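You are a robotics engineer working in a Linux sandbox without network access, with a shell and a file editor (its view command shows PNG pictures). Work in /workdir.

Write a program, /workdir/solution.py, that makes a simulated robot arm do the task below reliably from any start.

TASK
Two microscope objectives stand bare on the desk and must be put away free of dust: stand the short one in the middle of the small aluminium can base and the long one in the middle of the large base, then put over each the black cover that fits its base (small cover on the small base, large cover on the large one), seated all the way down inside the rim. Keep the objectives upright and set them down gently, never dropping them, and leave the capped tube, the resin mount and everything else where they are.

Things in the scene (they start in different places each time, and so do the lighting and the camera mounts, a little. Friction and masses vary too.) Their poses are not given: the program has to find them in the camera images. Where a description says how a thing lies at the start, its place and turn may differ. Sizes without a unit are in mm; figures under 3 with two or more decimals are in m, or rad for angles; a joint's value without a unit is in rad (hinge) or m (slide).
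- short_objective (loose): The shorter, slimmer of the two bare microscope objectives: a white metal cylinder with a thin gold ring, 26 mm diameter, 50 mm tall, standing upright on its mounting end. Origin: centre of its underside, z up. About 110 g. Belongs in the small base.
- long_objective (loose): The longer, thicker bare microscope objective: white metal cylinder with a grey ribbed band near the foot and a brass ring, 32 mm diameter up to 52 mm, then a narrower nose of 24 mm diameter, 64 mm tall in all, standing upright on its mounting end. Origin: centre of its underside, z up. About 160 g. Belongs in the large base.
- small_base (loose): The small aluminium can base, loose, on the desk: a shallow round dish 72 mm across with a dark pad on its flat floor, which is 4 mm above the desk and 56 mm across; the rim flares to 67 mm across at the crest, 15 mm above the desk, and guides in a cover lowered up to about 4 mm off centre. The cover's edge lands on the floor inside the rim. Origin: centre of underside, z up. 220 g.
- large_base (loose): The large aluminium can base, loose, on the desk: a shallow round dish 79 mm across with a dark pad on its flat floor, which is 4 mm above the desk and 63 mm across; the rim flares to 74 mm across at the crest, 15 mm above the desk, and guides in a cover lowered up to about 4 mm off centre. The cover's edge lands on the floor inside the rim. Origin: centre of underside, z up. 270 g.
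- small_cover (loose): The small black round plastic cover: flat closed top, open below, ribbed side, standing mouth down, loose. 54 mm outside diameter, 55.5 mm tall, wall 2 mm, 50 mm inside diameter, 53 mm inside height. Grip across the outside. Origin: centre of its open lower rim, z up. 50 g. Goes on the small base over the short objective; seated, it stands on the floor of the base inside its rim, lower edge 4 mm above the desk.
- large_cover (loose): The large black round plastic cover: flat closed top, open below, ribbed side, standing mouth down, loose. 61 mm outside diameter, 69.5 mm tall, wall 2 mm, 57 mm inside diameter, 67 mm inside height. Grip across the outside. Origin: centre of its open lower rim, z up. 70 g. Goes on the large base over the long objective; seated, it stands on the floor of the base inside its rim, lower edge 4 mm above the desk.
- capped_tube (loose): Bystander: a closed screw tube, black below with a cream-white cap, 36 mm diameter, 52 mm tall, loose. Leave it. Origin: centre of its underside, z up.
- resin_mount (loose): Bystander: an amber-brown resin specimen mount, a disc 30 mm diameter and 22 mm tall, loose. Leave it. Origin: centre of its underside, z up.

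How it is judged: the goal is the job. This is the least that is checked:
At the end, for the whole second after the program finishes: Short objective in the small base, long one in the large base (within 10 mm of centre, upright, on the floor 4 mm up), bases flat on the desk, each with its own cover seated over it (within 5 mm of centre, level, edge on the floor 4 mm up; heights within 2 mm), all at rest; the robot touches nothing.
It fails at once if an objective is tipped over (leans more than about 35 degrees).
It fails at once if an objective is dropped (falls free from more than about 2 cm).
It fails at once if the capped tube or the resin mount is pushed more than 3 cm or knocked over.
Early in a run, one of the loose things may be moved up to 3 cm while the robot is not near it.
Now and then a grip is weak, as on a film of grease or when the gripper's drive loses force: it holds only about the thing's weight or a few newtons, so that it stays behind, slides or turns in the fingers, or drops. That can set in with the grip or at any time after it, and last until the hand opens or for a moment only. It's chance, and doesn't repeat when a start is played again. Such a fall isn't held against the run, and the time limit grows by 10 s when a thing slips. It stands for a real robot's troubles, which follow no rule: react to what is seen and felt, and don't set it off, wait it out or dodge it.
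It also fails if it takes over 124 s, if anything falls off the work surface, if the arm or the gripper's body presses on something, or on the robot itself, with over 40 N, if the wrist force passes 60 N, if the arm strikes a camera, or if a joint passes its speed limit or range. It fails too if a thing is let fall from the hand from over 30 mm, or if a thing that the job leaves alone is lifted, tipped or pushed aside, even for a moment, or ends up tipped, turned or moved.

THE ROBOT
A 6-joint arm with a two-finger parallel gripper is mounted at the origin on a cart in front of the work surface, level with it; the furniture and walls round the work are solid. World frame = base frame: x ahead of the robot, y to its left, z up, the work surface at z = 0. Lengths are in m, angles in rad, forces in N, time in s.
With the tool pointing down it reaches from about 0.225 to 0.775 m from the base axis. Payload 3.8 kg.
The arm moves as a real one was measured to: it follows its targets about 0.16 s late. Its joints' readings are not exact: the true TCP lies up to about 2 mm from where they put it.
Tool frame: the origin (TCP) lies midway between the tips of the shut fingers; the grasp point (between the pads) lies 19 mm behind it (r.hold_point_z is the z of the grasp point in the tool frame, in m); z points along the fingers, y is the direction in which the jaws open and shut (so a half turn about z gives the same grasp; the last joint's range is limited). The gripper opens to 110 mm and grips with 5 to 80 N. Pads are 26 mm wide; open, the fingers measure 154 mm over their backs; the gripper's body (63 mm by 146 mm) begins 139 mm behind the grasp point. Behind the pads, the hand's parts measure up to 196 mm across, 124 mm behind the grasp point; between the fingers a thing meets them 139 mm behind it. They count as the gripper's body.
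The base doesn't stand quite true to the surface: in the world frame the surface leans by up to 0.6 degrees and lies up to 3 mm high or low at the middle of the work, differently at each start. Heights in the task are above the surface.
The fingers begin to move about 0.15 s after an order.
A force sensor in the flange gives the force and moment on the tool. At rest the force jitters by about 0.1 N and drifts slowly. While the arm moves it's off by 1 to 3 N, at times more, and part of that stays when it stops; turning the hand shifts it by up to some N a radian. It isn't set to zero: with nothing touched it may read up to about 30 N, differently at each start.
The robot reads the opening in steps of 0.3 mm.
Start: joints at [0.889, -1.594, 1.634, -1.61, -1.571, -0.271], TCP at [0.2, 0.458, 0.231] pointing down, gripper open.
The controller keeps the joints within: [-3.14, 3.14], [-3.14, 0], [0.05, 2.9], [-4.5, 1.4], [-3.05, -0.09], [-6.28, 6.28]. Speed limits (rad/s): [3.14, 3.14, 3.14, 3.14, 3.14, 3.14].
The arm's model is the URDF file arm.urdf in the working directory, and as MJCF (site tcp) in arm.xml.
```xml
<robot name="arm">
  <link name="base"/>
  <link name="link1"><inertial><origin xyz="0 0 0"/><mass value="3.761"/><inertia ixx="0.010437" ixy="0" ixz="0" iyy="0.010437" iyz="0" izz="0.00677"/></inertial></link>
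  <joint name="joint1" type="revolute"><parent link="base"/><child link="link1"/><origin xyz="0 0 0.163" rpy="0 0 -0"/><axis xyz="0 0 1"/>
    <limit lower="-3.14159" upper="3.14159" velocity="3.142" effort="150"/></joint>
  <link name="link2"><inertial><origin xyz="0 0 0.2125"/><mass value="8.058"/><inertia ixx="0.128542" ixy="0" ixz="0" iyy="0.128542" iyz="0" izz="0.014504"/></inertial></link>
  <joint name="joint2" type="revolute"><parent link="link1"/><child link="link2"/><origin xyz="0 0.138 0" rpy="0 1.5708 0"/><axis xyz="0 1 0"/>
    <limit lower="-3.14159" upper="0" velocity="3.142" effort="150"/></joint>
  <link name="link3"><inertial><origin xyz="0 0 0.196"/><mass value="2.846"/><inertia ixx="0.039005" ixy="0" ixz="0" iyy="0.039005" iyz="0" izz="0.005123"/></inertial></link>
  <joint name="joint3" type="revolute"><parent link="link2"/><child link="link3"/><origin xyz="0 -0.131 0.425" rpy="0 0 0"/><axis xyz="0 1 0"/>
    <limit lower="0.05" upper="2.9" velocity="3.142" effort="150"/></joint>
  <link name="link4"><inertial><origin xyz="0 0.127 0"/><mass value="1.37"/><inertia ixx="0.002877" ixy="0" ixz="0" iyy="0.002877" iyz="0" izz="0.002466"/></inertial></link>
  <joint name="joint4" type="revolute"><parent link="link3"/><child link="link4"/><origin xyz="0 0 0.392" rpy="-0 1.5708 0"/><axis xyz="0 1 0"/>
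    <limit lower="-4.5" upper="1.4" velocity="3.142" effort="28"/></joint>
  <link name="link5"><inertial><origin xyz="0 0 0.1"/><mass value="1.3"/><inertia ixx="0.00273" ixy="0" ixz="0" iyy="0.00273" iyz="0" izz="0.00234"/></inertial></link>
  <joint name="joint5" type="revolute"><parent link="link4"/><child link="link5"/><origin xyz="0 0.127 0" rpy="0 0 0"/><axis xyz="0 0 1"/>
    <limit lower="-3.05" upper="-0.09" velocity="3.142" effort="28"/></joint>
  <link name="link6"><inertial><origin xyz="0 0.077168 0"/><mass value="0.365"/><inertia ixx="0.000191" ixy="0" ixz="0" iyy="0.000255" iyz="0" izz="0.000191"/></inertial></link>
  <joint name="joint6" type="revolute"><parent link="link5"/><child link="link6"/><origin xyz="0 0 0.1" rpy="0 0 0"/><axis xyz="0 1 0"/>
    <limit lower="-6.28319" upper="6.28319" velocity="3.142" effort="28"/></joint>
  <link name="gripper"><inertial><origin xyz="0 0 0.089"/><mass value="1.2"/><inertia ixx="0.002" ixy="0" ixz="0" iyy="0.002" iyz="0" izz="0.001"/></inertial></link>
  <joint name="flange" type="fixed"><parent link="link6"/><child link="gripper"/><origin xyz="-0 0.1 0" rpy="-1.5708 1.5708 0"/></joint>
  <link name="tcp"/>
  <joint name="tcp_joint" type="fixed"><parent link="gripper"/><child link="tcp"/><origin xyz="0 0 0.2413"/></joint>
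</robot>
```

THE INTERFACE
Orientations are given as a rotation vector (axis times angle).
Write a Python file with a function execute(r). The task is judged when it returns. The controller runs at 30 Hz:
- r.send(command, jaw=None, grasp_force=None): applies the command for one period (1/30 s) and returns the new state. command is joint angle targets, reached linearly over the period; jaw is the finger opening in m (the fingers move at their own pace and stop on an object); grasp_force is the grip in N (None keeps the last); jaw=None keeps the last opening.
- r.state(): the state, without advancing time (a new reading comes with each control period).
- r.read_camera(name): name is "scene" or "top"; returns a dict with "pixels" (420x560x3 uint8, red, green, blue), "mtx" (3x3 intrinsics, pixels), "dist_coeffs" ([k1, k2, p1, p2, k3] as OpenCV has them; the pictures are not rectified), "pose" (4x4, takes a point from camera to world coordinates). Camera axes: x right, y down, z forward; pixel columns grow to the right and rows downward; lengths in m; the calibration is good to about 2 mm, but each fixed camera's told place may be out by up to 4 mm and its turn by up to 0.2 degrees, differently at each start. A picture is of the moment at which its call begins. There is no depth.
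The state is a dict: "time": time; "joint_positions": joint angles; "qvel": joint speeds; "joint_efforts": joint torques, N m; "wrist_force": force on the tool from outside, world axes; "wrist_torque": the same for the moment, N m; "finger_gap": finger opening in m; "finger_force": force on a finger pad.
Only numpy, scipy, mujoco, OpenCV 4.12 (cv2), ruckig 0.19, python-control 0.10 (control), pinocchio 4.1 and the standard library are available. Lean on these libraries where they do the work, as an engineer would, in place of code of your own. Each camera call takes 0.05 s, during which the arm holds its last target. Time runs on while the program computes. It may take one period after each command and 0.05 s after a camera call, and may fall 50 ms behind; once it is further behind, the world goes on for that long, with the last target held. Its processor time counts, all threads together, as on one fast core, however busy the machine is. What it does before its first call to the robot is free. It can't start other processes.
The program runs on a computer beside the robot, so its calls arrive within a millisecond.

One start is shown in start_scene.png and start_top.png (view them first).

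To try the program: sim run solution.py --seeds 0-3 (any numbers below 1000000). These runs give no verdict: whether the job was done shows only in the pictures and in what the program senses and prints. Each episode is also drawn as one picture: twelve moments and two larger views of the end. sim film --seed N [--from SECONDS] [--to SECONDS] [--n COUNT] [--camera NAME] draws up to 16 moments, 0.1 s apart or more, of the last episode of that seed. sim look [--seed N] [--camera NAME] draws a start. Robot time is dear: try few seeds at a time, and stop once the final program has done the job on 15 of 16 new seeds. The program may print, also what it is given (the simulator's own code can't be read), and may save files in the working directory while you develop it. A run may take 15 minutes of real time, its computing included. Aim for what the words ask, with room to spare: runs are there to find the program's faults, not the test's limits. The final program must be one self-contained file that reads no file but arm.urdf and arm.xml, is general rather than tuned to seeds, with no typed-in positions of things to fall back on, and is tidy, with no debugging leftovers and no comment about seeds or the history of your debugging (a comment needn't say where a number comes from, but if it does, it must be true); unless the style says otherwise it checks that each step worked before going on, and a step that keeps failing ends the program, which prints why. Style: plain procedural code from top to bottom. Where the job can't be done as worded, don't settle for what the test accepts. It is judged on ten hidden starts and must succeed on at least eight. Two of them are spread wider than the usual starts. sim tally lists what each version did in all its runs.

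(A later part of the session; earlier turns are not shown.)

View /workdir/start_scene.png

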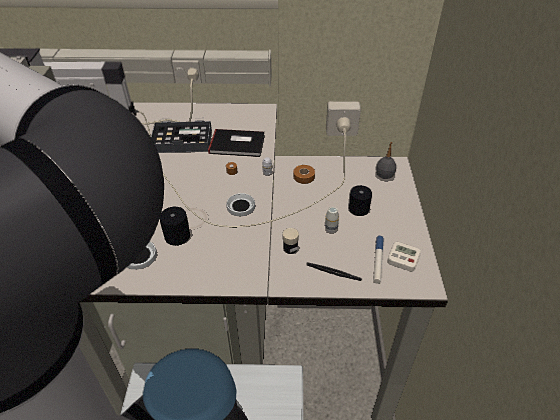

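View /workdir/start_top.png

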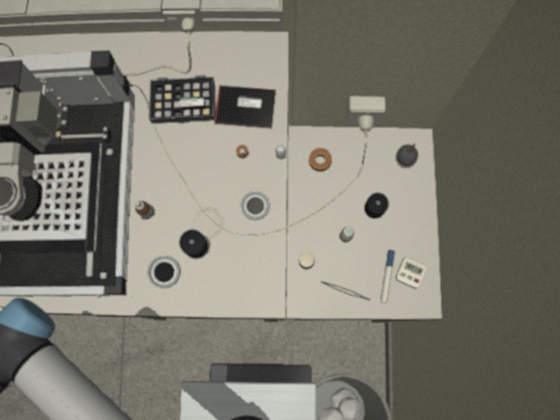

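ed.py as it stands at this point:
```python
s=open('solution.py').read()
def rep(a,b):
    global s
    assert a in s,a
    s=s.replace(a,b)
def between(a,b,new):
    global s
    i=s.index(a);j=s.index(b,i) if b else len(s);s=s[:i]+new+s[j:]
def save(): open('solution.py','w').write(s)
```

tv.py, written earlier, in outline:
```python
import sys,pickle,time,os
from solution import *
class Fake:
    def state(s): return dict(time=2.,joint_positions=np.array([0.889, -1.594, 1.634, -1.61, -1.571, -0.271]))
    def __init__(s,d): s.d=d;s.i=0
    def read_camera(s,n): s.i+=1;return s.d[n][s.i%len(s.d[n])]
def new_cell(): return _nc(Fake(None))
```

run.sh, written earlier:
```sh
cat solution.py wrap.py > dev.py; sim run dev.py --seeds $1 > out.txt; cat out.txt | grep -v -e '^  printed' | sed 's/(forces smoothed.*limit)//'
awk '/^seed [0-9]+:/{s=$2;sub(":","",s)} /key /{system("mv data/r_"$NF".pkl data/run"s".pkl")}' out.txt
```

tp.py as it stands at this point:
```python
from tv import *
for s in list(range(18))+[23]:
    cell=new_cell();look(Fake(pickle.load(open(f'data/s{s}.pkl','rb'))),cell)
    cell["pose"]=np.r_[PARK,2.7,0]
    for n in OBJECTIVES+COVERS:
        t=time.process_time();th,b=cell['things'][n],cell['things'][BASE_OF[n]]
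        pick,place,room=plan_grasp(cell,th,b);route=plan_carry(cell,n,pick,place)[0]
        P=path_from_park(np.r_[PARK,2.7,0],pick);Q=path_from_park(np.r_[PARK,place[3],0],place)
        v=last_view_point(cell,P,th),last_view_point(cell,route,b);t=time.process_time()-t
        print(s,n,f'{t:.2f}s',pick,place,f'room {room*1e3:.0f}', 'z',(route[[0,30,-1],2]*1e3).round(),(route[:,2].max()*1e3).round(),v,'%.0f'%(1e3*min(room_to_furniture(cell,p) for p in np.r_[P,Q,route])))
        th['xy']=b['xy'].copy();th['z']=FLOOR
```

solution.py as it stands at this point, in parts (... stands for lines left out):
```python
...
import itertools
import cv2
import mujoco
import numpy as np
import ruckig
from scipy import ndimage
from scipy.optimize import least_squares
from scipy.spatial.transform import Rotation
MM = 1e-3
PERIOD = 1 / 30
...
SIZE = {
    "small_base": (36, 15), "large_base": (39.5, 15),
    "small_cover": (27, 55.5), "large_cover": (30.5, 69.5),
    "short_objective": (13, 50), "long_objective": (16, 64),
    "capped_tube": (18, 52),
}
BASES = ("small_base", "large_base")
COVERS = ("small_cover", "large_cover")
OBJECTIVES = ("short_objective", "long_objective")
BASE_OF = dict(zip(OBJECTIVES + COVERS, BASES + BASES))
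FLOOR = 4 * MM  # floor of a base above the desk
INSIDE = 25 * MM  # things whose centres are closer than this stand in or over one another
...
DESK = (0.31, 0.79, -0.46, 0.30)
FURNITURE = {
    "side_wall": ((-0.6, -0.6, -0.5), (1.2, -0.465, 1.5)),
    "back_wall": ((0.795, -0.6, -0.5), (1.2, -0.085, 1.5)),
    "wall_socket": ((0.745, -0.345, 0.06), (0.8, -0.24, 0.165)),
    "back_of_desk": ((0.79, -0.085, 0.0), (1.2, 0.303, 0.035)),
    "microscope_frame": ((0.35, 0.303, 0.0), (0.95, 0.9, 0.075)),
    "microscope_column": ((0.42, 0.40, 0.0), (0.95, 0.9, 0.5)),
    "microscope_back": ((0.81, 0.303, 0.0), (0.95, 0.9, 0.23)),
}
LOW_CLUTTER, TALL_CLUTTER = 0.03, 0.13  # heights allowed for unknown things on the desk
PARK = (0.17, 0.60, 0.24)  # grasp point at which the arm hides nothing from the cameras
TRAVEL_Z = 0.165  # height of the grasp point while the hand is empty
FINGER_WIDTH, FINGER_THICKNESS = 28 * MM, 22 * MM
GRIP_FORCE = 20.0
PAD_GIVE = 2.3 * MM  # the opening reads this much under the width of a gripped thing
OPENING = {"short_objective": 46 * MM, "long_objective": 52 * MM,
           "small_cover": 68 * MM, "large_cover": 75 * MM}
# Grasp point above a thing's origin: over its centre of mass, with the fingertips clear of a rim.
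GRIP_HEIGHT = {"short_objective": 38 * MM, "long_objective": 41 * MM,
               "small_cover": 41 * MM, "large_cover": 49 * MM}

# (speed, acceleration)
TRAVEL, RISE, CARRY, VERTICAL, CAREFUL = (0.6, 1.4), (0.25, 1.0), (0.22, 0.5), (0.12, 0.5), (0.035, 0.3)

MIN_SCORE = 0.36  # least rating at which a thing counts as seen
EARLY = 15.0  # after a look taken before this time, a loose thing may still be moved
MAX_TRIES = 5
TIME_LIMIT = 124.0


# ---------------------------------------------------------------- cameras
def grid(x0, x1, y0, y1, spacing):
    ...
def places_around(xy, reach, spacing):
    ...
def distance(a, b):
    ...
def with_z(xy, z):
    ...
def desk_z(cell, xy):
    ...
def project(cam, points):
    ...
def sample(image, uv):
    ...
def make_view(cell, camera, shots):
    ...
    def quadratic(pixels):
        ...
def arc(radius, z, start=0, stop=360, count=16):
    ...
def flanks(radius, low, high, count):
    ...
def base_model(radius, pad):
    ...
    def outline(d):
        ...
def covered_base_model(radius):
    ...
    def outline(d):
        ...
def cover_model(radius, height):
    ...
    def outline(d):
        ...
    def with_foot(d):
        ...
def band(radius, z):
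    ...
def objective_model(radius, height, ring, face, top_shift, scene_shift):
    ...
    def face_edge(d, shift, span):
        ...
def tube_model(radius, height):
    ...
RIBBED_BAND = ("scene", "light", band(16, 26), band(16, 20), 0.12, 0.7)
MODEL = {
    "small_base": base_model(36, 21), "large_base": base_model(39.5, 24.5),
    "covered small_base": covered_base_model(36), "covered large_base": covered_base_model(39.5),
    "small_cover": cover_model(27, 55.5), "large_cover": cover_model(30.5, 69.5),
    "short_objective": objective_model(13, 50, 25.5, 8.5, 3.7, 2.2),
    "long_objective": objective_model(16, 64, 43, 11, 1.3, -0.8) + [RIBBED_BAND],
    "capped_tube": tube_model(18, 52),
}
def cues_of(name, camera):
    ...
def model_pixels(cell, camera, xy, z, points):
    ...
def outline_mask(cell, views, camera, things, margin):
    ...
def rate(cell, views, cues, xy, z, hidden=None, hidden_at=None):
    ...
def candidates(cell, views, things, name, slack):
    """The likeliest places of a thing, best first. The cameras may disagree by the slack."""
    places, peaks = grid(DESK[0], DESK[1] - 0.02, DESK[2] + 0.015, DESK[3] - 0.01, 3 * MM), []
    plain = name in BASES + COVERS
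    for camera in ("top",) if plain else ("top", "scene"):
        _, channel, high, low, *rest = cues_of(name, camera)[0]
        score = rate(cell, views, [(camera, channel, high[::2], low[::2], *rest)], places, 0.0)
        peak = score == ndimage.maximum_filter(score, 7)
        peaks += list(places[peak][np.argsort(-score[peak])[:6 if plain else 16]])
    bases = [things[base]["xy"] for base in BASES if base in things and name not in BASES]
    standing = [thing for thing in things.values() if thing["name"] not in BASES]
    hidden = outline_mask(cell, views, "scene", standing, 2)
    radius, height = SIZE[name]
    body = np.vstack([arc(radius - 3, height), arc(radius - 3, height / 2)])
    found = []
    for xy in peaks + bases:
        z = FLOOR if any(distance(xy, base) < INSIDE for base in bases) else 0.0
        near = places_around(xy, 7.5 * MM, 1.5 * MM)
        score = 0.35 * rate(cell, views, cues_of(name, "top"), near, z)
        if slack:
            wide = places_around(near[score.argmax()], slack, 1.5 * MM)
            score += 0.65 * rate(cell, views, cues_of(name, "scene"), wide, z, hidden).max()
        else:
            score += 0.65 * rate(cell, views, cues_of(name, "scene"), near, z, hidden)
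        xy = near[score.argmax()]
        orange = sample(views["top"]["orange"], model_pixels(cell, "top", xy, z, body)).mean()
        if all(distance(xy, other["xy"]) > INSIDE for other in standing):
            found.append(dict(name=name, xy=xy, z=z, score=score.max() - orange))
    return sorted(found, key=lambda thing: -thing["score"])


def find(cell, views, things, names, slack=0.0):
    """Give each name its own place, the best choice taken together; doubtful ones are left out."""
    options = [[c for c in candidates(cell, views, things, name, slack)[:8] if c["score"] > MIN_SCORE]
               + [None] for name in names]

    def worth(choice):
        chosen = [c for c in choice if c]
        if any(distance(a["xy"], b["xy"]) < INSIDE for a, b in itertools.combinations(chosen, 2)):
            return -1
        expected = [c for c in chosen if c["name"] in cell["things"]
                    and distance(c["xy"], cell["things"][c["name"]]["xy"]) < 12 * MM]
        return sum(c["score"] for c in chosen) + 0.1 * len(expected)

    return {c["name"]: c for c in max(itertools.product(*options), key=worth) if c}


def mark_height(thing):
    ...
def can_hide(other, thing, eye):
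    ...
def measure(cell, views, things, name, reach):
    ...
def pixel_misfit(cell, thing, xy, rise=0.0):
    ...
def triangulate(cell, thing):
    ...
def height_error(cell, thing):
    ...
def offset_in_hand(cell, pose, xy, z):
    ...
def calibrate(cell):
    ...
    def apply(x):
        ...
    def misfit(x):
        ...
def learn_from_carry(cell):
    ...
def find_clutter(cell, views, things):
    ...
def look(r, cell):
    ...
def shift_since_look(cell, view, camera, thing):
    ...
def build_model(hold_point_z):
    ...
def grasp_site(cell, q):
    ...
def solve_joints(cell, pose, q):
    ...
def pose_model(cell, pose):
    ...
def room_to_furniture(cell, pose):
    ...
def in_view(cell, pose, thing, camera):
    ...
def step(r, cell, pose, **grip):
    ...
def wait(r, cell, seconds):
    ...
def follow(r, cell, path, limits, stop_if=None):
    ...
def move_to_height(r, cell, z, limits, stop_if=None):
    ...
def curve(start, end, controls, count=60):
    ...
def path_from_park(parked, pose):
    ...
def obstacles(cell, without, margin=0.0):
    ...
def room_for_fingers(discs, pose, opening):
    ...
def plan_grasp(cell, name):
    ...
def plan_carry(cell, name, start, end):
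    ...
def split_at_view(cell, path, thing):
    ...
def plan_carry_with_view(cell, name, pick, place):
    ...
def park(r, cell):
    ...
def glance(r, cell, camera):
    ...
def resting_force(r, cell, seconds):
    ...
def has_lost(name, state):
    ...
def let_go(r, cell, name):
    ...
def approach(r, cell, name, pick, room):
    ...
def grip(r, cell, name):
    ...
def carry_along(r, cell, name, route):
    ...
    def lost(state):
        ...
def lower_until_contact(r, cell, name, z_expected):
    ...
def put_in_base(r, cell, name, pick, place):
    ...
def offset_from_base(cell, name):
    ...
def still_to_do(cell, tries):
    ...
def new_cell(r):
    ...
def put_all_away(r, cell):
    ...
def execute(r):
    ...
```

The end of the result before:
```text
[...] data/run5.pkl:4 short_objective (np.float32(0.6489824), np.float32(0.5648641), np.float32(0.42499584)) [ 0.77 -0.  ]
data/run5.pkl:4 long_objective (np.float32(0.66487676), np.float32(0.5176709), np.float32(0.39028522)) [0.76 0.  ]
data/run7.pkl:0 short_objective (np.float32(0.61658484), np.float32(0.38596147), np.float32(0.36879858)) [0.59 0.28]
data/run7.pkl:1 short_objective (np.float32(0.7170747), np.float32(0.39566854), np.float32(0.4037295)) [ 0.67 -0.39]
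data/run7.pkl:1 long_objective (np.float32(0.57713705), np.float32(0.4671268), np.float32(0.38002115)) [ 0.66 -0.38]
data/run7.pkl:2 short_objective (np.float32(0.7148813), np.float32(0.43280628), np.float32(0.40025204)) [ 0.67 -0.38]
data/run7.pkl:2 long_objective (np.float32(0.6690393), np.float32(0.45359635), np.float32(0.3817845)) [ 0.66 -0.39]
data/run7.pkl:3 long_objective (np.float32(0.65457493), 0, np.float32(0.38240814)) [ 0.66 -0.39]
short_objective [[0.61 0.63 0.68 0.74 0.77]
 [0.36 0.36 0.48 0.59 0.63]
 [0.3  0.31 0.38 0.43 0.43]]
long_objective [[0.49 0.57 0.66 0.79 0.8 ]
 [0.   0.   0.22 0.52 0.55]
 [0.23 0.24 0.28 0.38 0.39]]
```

```bash
cd /workdir; python3 - <<'E'
from ed import *
rep('MIN_SCORE = 0.36  # least rating at which a thing counts as seen','MIN_SCORE, MIN_OBJECTIVE_SCORE = 0.33, 0.44  # least ratings at which things count as seen')
rep('''    options = [[c for c in candidates(cell, views, things, name, slack)[:8] if c["score"] > MIN_SCORE]
               + [None] for name in names]''','''    options = [candidates(cell, views, things, name, slack)[:8] + [None] for name in names]''')
rep('''        if all(distance(xy, other["xy"]) > INSIDE for other in standing):
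            found.append(dict(name=name, xy=xy, z=z, score=score.max() - orange))
''','''        score = score.max() - orange
        if score > (MIN_OBJECTIVE_SCORE if name in OBJECTIVES else MIN_SCORE) and all(
                distance(xy, other["xy"]) > (radius + SIZE[other["name"]][0] - 5) * MM for other in standing):
            found.append(dict(name=name, xy=xy, z=z, score=score))
''')
save()
E
cat > tp.py <<'E'
from tv import *
for s in list(range(18))+[23]:
    cell=new_cell();look(Fake(pickle.load(open(f'data/s{s}.pkl','rb'))),cell);cell["pose"]=np.r_[PARK,2.7,0];o=''
    for n in OBJECTIVES+COVERS:
        t=time.process_time();th,b=cell['things'][n],cell['things'][BASE_OF[n]]
        pick,place,room=plan_grasp(cell,n);t1=time.process_time();a,cam,c=plan_carry_with_view(cell,n,pick,place);t2=time.process_time();route=np.r_[a,c]
        P=path_from_park(cell['pose'],pick);Q=path_from_park(np.r_[PARK,place[3],0],place)
        o+=f'| {t1-t:.2f} {t2-t1:.2f} room {room*1e3:.0f}/{1e3*min(room_to_furniture(cell,p) for p in np.r_[P,Q,route]):.0f} z{route[:,2].mean()*1e3:.0f} {cam} {len(route)} L{distance(route[1:],route[:-1]).sum():.2f}/{distance(pick,place):.2f} '
        th['xy']=b['xy'].copy();th['z']=FLOOR;cell['look_time']=20
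    print(s,o)
E
python3 tp.py
```

```text
0 | 0.05 0.02 room 25/19 z94 scene 61 L0.52/0.52 | 0.01 0.02 room 34/60 z103 scene 61 L0.44/0.42 | 0.03 0.02 room 26/26 z102 scene 61 L0.53/0.52 | 0.01 0.02 room 60/60 z124 scene 61 L0.36/0.32 
1 | 0.01 0.02 room 55/51 z90 scene 61 L0.28/0.28 | 0.01 0.02 room 43/57 z103 scene 61 L0.30/0.28 | 0.01 0.01 room 58/26 z106 scene 61 L0.36/0.35 | 0.01 0.01 room 54/54 z134 scene 61 L0.26/0.26 
2 | 0.01 0.02 room 36/43 z92 scene 61 L0.58/0.55 | 0.01 0.01 room 60/60 z102 scene 61 L0.09/0.09 | 0.01 0.02 room 41/54 z109 scene 61 L0.28/0.27 | 0.01 0.01 room 60/60 z148 scene 61 L0.16/0.16 
3 | 0.03 0.02 room 20/60 z91 scene 61 L0.43/0.41 | 0.01 0.02 room 60/60 z103 scene 61 L0.18/0.18 | 0.01 0.01 room 28/60 z103 scene 61 L0.43/0.37 | 0.01 0.01 room 60/60 z134 scene 61 L0.26/0.26 
4 | 0.03 0.02 room 24/31 z90 scene 61 L0.37/0.34 | 0.01 0.01 room 43/19 z103 scene 61 L0.14/0.14 | 0.03 0.02 room 24/42 z104 top 61 L0.60/0.57 | 0.01 0.01 room 60/41 z129 scene 61 L0.32/0.31 
5 | 0.01 0.02 room 51/40 z91 scene 61 L0.40/0.35 | 0.01 0.02 room 60/60 z103 scene 61 L0.38/0.38 | 0.01 0.01 room 44/42 z128 scene 61 L0.12/0.12 | 0.05 0.01 room 21/30 z153 scene 61 L0.14/0.14 
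6 | 0.01 0.06 room 40/59 z89 scene 120 L0.18/0.14 | 0.01 0.07 room 40/27 z104 top 120 L0.24/0.21 | 0.01 0.02 room 36/53 z106 scene 61 L0.41/0.36 | 0.01 0.02 room 40/27 z130 scene 61 L0.32/0.31 
7 | 0.01 0.02 room 40/32 z89 scene 61 L0.11/0.11 | 0.01 0.02 room 49/60 z115 scene 61 L0.45/0.43 | 0.01 0.01 room 60/60 z115 scene 61 L0.21/0.20 | 0.05 0.02 room 12/21 z138 scene 61 L0.21/0.21 
8 | 0.01 0.02 room 40/47 z99 scene 61 L0.46/0.42 | 0.01 0.02 room 38/58 z104 scene 61 L0.29/0.27 | 0.01 0.02 room 50/60 z103 scene 61 L0.52/0.50 | 0.01 0.02 room 60/60 z150 scene 61 L0.16/0.16 
9 | 0.01 0.02 room 39/59 z102 scene 61 L0.27/0.26 | 0.01 0.02 room 56/58 z102 scene 61 L0.14/0.14 | 0.01 0.01 room 60/60 z113 scene 61 L0.22/0.22 | 0.01 0.02 room 40/50 z127 scene 61 L0.34/0.33 
10 | 0.01 0.02 room 58/60 z89 scene 61 L0.08/0.08 | 0.01 0.01 room 45/60 z104 scene 61 L0.13/0.13 | 0.01 0.02 room 45/60 z113 scene 61 L0.23/0.23 | 0.01 0.01 room 34/34 z157 scene 61 L0.13/0.13 
11 | 0.03 0.01 room 24/24 z89 scene 61 L0.18/0.17 | 0.01 0.01 room 43/58 z102 scene 61 L0.22/0.22 | 0.03 0.02 room 24/24 z115 scene 61 L0.27/0.26 | 0.01 0.02 room 42/37 z133 scene 61 L0.25/0.25 
12 | 0.01 0.02 room 25/27 z88 scene 61 L0.60/0.57 | 0.01 0.02 room 55/48 z102 scene 61 L0.26/0.26 | 0.01 0.01 room 52/29 z112 scene 61 L0.35/0.34 | 0.01 0.01 room 60/60 z151 scene 61 L0.15/0.15 
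13 | 0.01 0.02 room 41/25 z89 top 61 L0.26/0.25 | 0.01 0.02 room 51/60 z103 scene 61 L0.09/0.09 | 0.01 0.01 room 41/25 z124 scene 61 L0.14/0.14 | 0.01 0.01 room 57/60 z160 scene 61 L0.10/0.10 
14 | 0.01 0.01 room 58/60 z90 scene 61 L0.41/0.39 | 0.01 0.01 room 55/60 z103 scene 61 L0.19/0.19 | 0.01 0.01 room 60/60 z121 scene 61 L0.16/0.16 | 0.01 0.01 room 46/24 z126 scene 61 L0.37/0.36 
15 | 0.01 0.02 room 26/60 z89 scene 61 L0.20/0.19 | 0.01 0.01 room 51/52 z103 scene 61 L0.36/0.35 | 0.01 0.01 room 58/57 z103 scene 61 L0.43/0.40 | 0.01 0.02 room 43/60 z154 scene 61 L0.13/0.13 
16 | 0.01 0.02 room 60/52 z89 scene 61 L0.19/0.19 | 0.03 0.02 room 21/60 z103 scene 61 L0.50/0.46 | 0.01 0.01 room 51/44 z116 scene 61 L0.19/0.19 | 0.01 0.02 room 60/60 z125 scene 61 L0.37/0.32 
17 | 0.01 0.01 room 60/53 z94 scene 61 L0.37/0.36 | 0.01 0.01 room 46/50 z104 scene 61 L0.52/0.50 | 0.01 0.01 room 60/60 z109 scene 61 L0.29/0.25 | 0.01 0.05 room 46/60 z136 scene 120 L0.16/0.13 
23 | 0.01 0.01 room 35/47 z89 scene 61 L0.25/0.19 | 0.01 0.05 room 60/60 z102 scene 120 L0.11/0.09 | 0.01 0.01 room 36/39 z146 scene 61 L0.10/0.10 | 0.03 0.02 room 43/46 z120 scene 61 L0.55/0.53
```

```bash
cd /workdir; cat > summ.sh <<'E'
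grep -v -e '^  printed' -e drawn -e key out.txt | sed 's/(forces smoothed.*limit)//' | awk '/\] look/{l=$0; match($0,/\[[^]]*\]/); t=substr($0,RSTART,RLENGTH); o=""; while(match(l,/[a-z]+:[0-9.]+\/[0-9](\([^)]*\))?/)){m=substr(l,RSTART,RLENGTH); if(m~/off/ || m~/:0\.[0-4]/ || m~/\/0/)o=o" "m; l=substr(l,RSTART+RLENGTH)} print "    "t" look"o; next} /plan_carry_with_view/{if($0!~/None|60\+60/)next} {print}'
E
bash run.sh 100-107 >/dev/null; bash summ.sh
```

```text
seed 100: ran (68.39 s, 3.19 s of it while the program computed)
  peaks : {'wrist_N': 11.56, 'joint_speed': 0.61}
    [  2.0] look
    [ 11.9] lower_until_contact dz 3.0
    [ 16.5] look so:0.69/2(off 1.5,dz -2.6)
    [ 28.5] lower_until_contact dz 1.2
    [ 32.6] look so:0.68/2(off 1.4,dz -1.9) lo:0.73/2(off 1.5,dz -1.3)
    [ 46.3] lower_until_contact dz -2.1
    [ 50.5] look sc:0.75/2(off 1.0,dz -0.4) lo:0.73/2(off 1.3,dz -1.5)
    [ 63.3] lower_until_contact dz -1.0
    [ 67.0] look sc:0.75/2(off 0.9,dz -0.5) lc:0.74/2(off 0.7,dz -0.8)
    Both objectives are in their bases and covered.
seed 101: ran (72.64 s, 4.04 s of it while the program computed)
  peaks : {'wrist_N': 11.29, 'joint_speed': 0.61}
    [  2.0] look
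    [  4.2] shift_since_look short_objective scene [-0.023 -0.016]
    short_objective: the short_objective is no longer where it was seen
    [  7.1] look
    [ 17.3] lower_until_contact dz 2.1
    [ 21.7] look so:0.71/2(off 1.9,dz 1.2)
    [ 33.4] lower_until_contact dz 1.2
    [ 37.9] look so:0.72/2(off 1.9,dz 1.2) lo:0.65/2(off 1.3,dz 0.7)
    [ 49.7] lower_until_contact dz 0.1
    [ 53.8] look sc:0.74/2(off 0.5,dz -1.3) lo:0.65/2(off 1.0,dz 0.2)
    [ 67.3] lower_until_contact dz -0.6
    [ 71.3] look sc:0.74/2(off 0.4,dz -1.1) lc:0.80/2(off 2.3,dz -0.4)
    Both objectives are in their bases and covered.
seed 102: ran (82.83 s, 4.29 s of it while the program computed)
  peaks : {'wrist_N': 12.95, 'joint_speed': 0.61}
    [  2.1] look
    [  9.8] shift_since_look small_base scene [-0.021 -0.004]
    [ 13.1] lower_until_contact dz -0.2
    [ 17.4] look so:0.70/2(off 5.0,dz -3.1)
    [ 26.7] lower_until_contact dz -2.7
    [ 31.0] look so:0.75/1(off 1.9,dz 0.0)
    [ 41.6] lower_until_contact dz -0.1
    [ 46.0] look so:0.76/1(off 1.8,dz 0.0) lo:0.70/2(off 1.7,dz 0.2)
    [ 60.2] lower_until_contact dz -0.8
    [ 64.2] look sc:0.80/2(off 0.6,dz -0.7) lo:0.70/2(off 2.1,dz 0.2)
    [ 77.7] lower_until_contact dz 0.2
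    [ 81.5] look sc:0.80/2(off 0.5,dz -0.5) lc:0.81/2(off 0.9,dz -0.0)
    Both objectives are in their bases and covered.
seed 103: ran (68.53 s, 3.39 s of it while the program computed)
  peaks : {'wrist_N': 11.1, 'joint_speed': 0.61}
    [  2.1] look
    [ 12.3] lower_until_contact dz -1.2
    [ 16.4] look so:0.75/2(off 4.2,dz -1.3)
    [ 28.4] lower_until_contact dz -0.6
    [ 32.2] look so:0.73/2(off 4.2,dz -0.9) lo:0.68/2(off 3.3,dz -0.8)
    [ 44.6] lower_until_contact dz 0.1
    [ 48.4] look sc:0.80/2(off 1.4,dz -0.4) lo:0.68/2(off 3.2,dz -1.1)
    [ 63.8] lower_until_contact dz 0.4
    [ 67.2] look sc:0.80/2(off 1.4,dz -0.4) lc:0.83/2(off 1.1,dz -0.4)
    Both objectives are in their bases and covered.
seed 104: ran (69.62 s, 3.18 s of it while the program computed)
  peaks : {'wrist_N': 10.55, 'joint_speed': 0.6}
    [  2.2] look
    [ 13.0] lower_until_contact dz 0.2
    [ 17.4] look so:0.71/2(off 1.0,dz 0.2)
    [ 27.8] lower_until_contact dz -0.3
    [ 32.4] look so:0.74/2(off 1.3,dz 0.2) lo:0.73/2(off 1.6,dz -0.9)
    small_cover: the grip is weak (3.1 N)
    [ 46.7] lower_until_contact dz 0.8
    [ 50.9] look sc:0.83/2(off 0.5,dz 0.1) lo:0.74/2(off 1.6,dz -0.9)
    [ 64.2] lower_until_contact dz -0.2
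    [ 68.3] look sc:0.84/2(off 0.5,dz 0.1) lc:0.84/2(off 0.9,dz 0.1)
    Both objectives are in their bases and covered.
    WEAK [(37.2, 8.0), (37.2, 4.0)]
seed 105: ran (82.8 s, 4.45 s of it while the program computed)
  peaks : {'wrist_N': 10.47, 'joint_speed': 0.61}
    [  2.1] look
    [ 14.2] lower_until_contact dz 0.7
    [ 18.3] look so:0.70/2(off 6.8,dz -1.3)
    [ 22.8] plan_carry_with_view short_objective [ 0.418  0.092  0.044 -0.349 -0.   ] [ 0.415  0.086  0.044 -0.524 -0.   ] None 60+1
    [ 27.1] lower_until_contact dz -0.1
    [ 31.1] look so:0.70/2(off 0.6,dz -2.9)
    [ 42.7] lower_until_contact dz -0.6
    [ 47.4] look so:0.75/2(off 0.4,dz -2.9) lo:0.70/2(off 2.0,dz -0.4)
    [ 60.4] lower_until_contact dz 0.0
    [ 64.2] look sc:0.76/2(off 1.0,dz -0.1) lo:0.71/2(off 1.9,dz -0.3)
    [ 77.3] lower_until_contact dz -0.3
    [ 81.4] look sc:0.76/2(off 0.9,dz -0.2) lc:0.80/2(off 0.4,dz 0.6)
    Both objectives are in their bases and covered.
seed 106: ran (67.24 s, 3.24 s of it while the program computed)
  peaks : {'wrist_N': 11.76, 'joint_speed': 0.53}
    [  2.0] look
    [ 12.7] lower_until_contact dz -0.2
    [ 16.7] look so:0.62/2(off 0.3,dz 2.8)
    [ 27.5] lower_until_contact dz -0.6
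    [ 31.9] look so:0.62/2(off 0.2,dz 2.9) lo:0.64/2(off 1.7,dz -2.1)
    [ 44.7] lower_until_contact dz 0.6
    [ 48.4] look sc:0.81/2(off 0.9,dz 1.4) lo:0.66/2(off 1.4,dz -2.2)
    [ 62.0] lower_until_contact dz 1.8
    [ 65.9] look sc:0.81/2(off 0.9,dz 1.2) lc:0.81/2(off 0.8,dz 0.8)
    Both objectives are in their bases and covered.
seed 107: ran (71.87 s, 3.43 s of it while the program computed)
  peaks : {'wrist_N': 10.43, 'joint_speed': 0.61}
    [  2.0] look
    [ 15.4] lower_until_contact dz -0.6
    [ 19.4] look lo:0.70/2(off 1.4,dz 0.1)
    [ 31.6] lower_until_contact dz -0.2
    [ 36.2] look so:0.67/2(off 3.8,dz 1.4) lo:0.71/2(off 1.5,dz -0.3)
    [ 48.8] lower_until_contact dz -0.0
    [ 53.1] look sc:0.84/2(off 1.2,dz -0.5) lo:0.71/2(off 1.8,dz -0.1)
    [ 67.0] lower_until_contact dz -0.2
    [ 70.5] look sc:0.84/2(off 1.2,dz -0.8) lc:0.84/2(off 1.9,dz -0.3)
    Both objectives are in their bases and covered.
8 run
```

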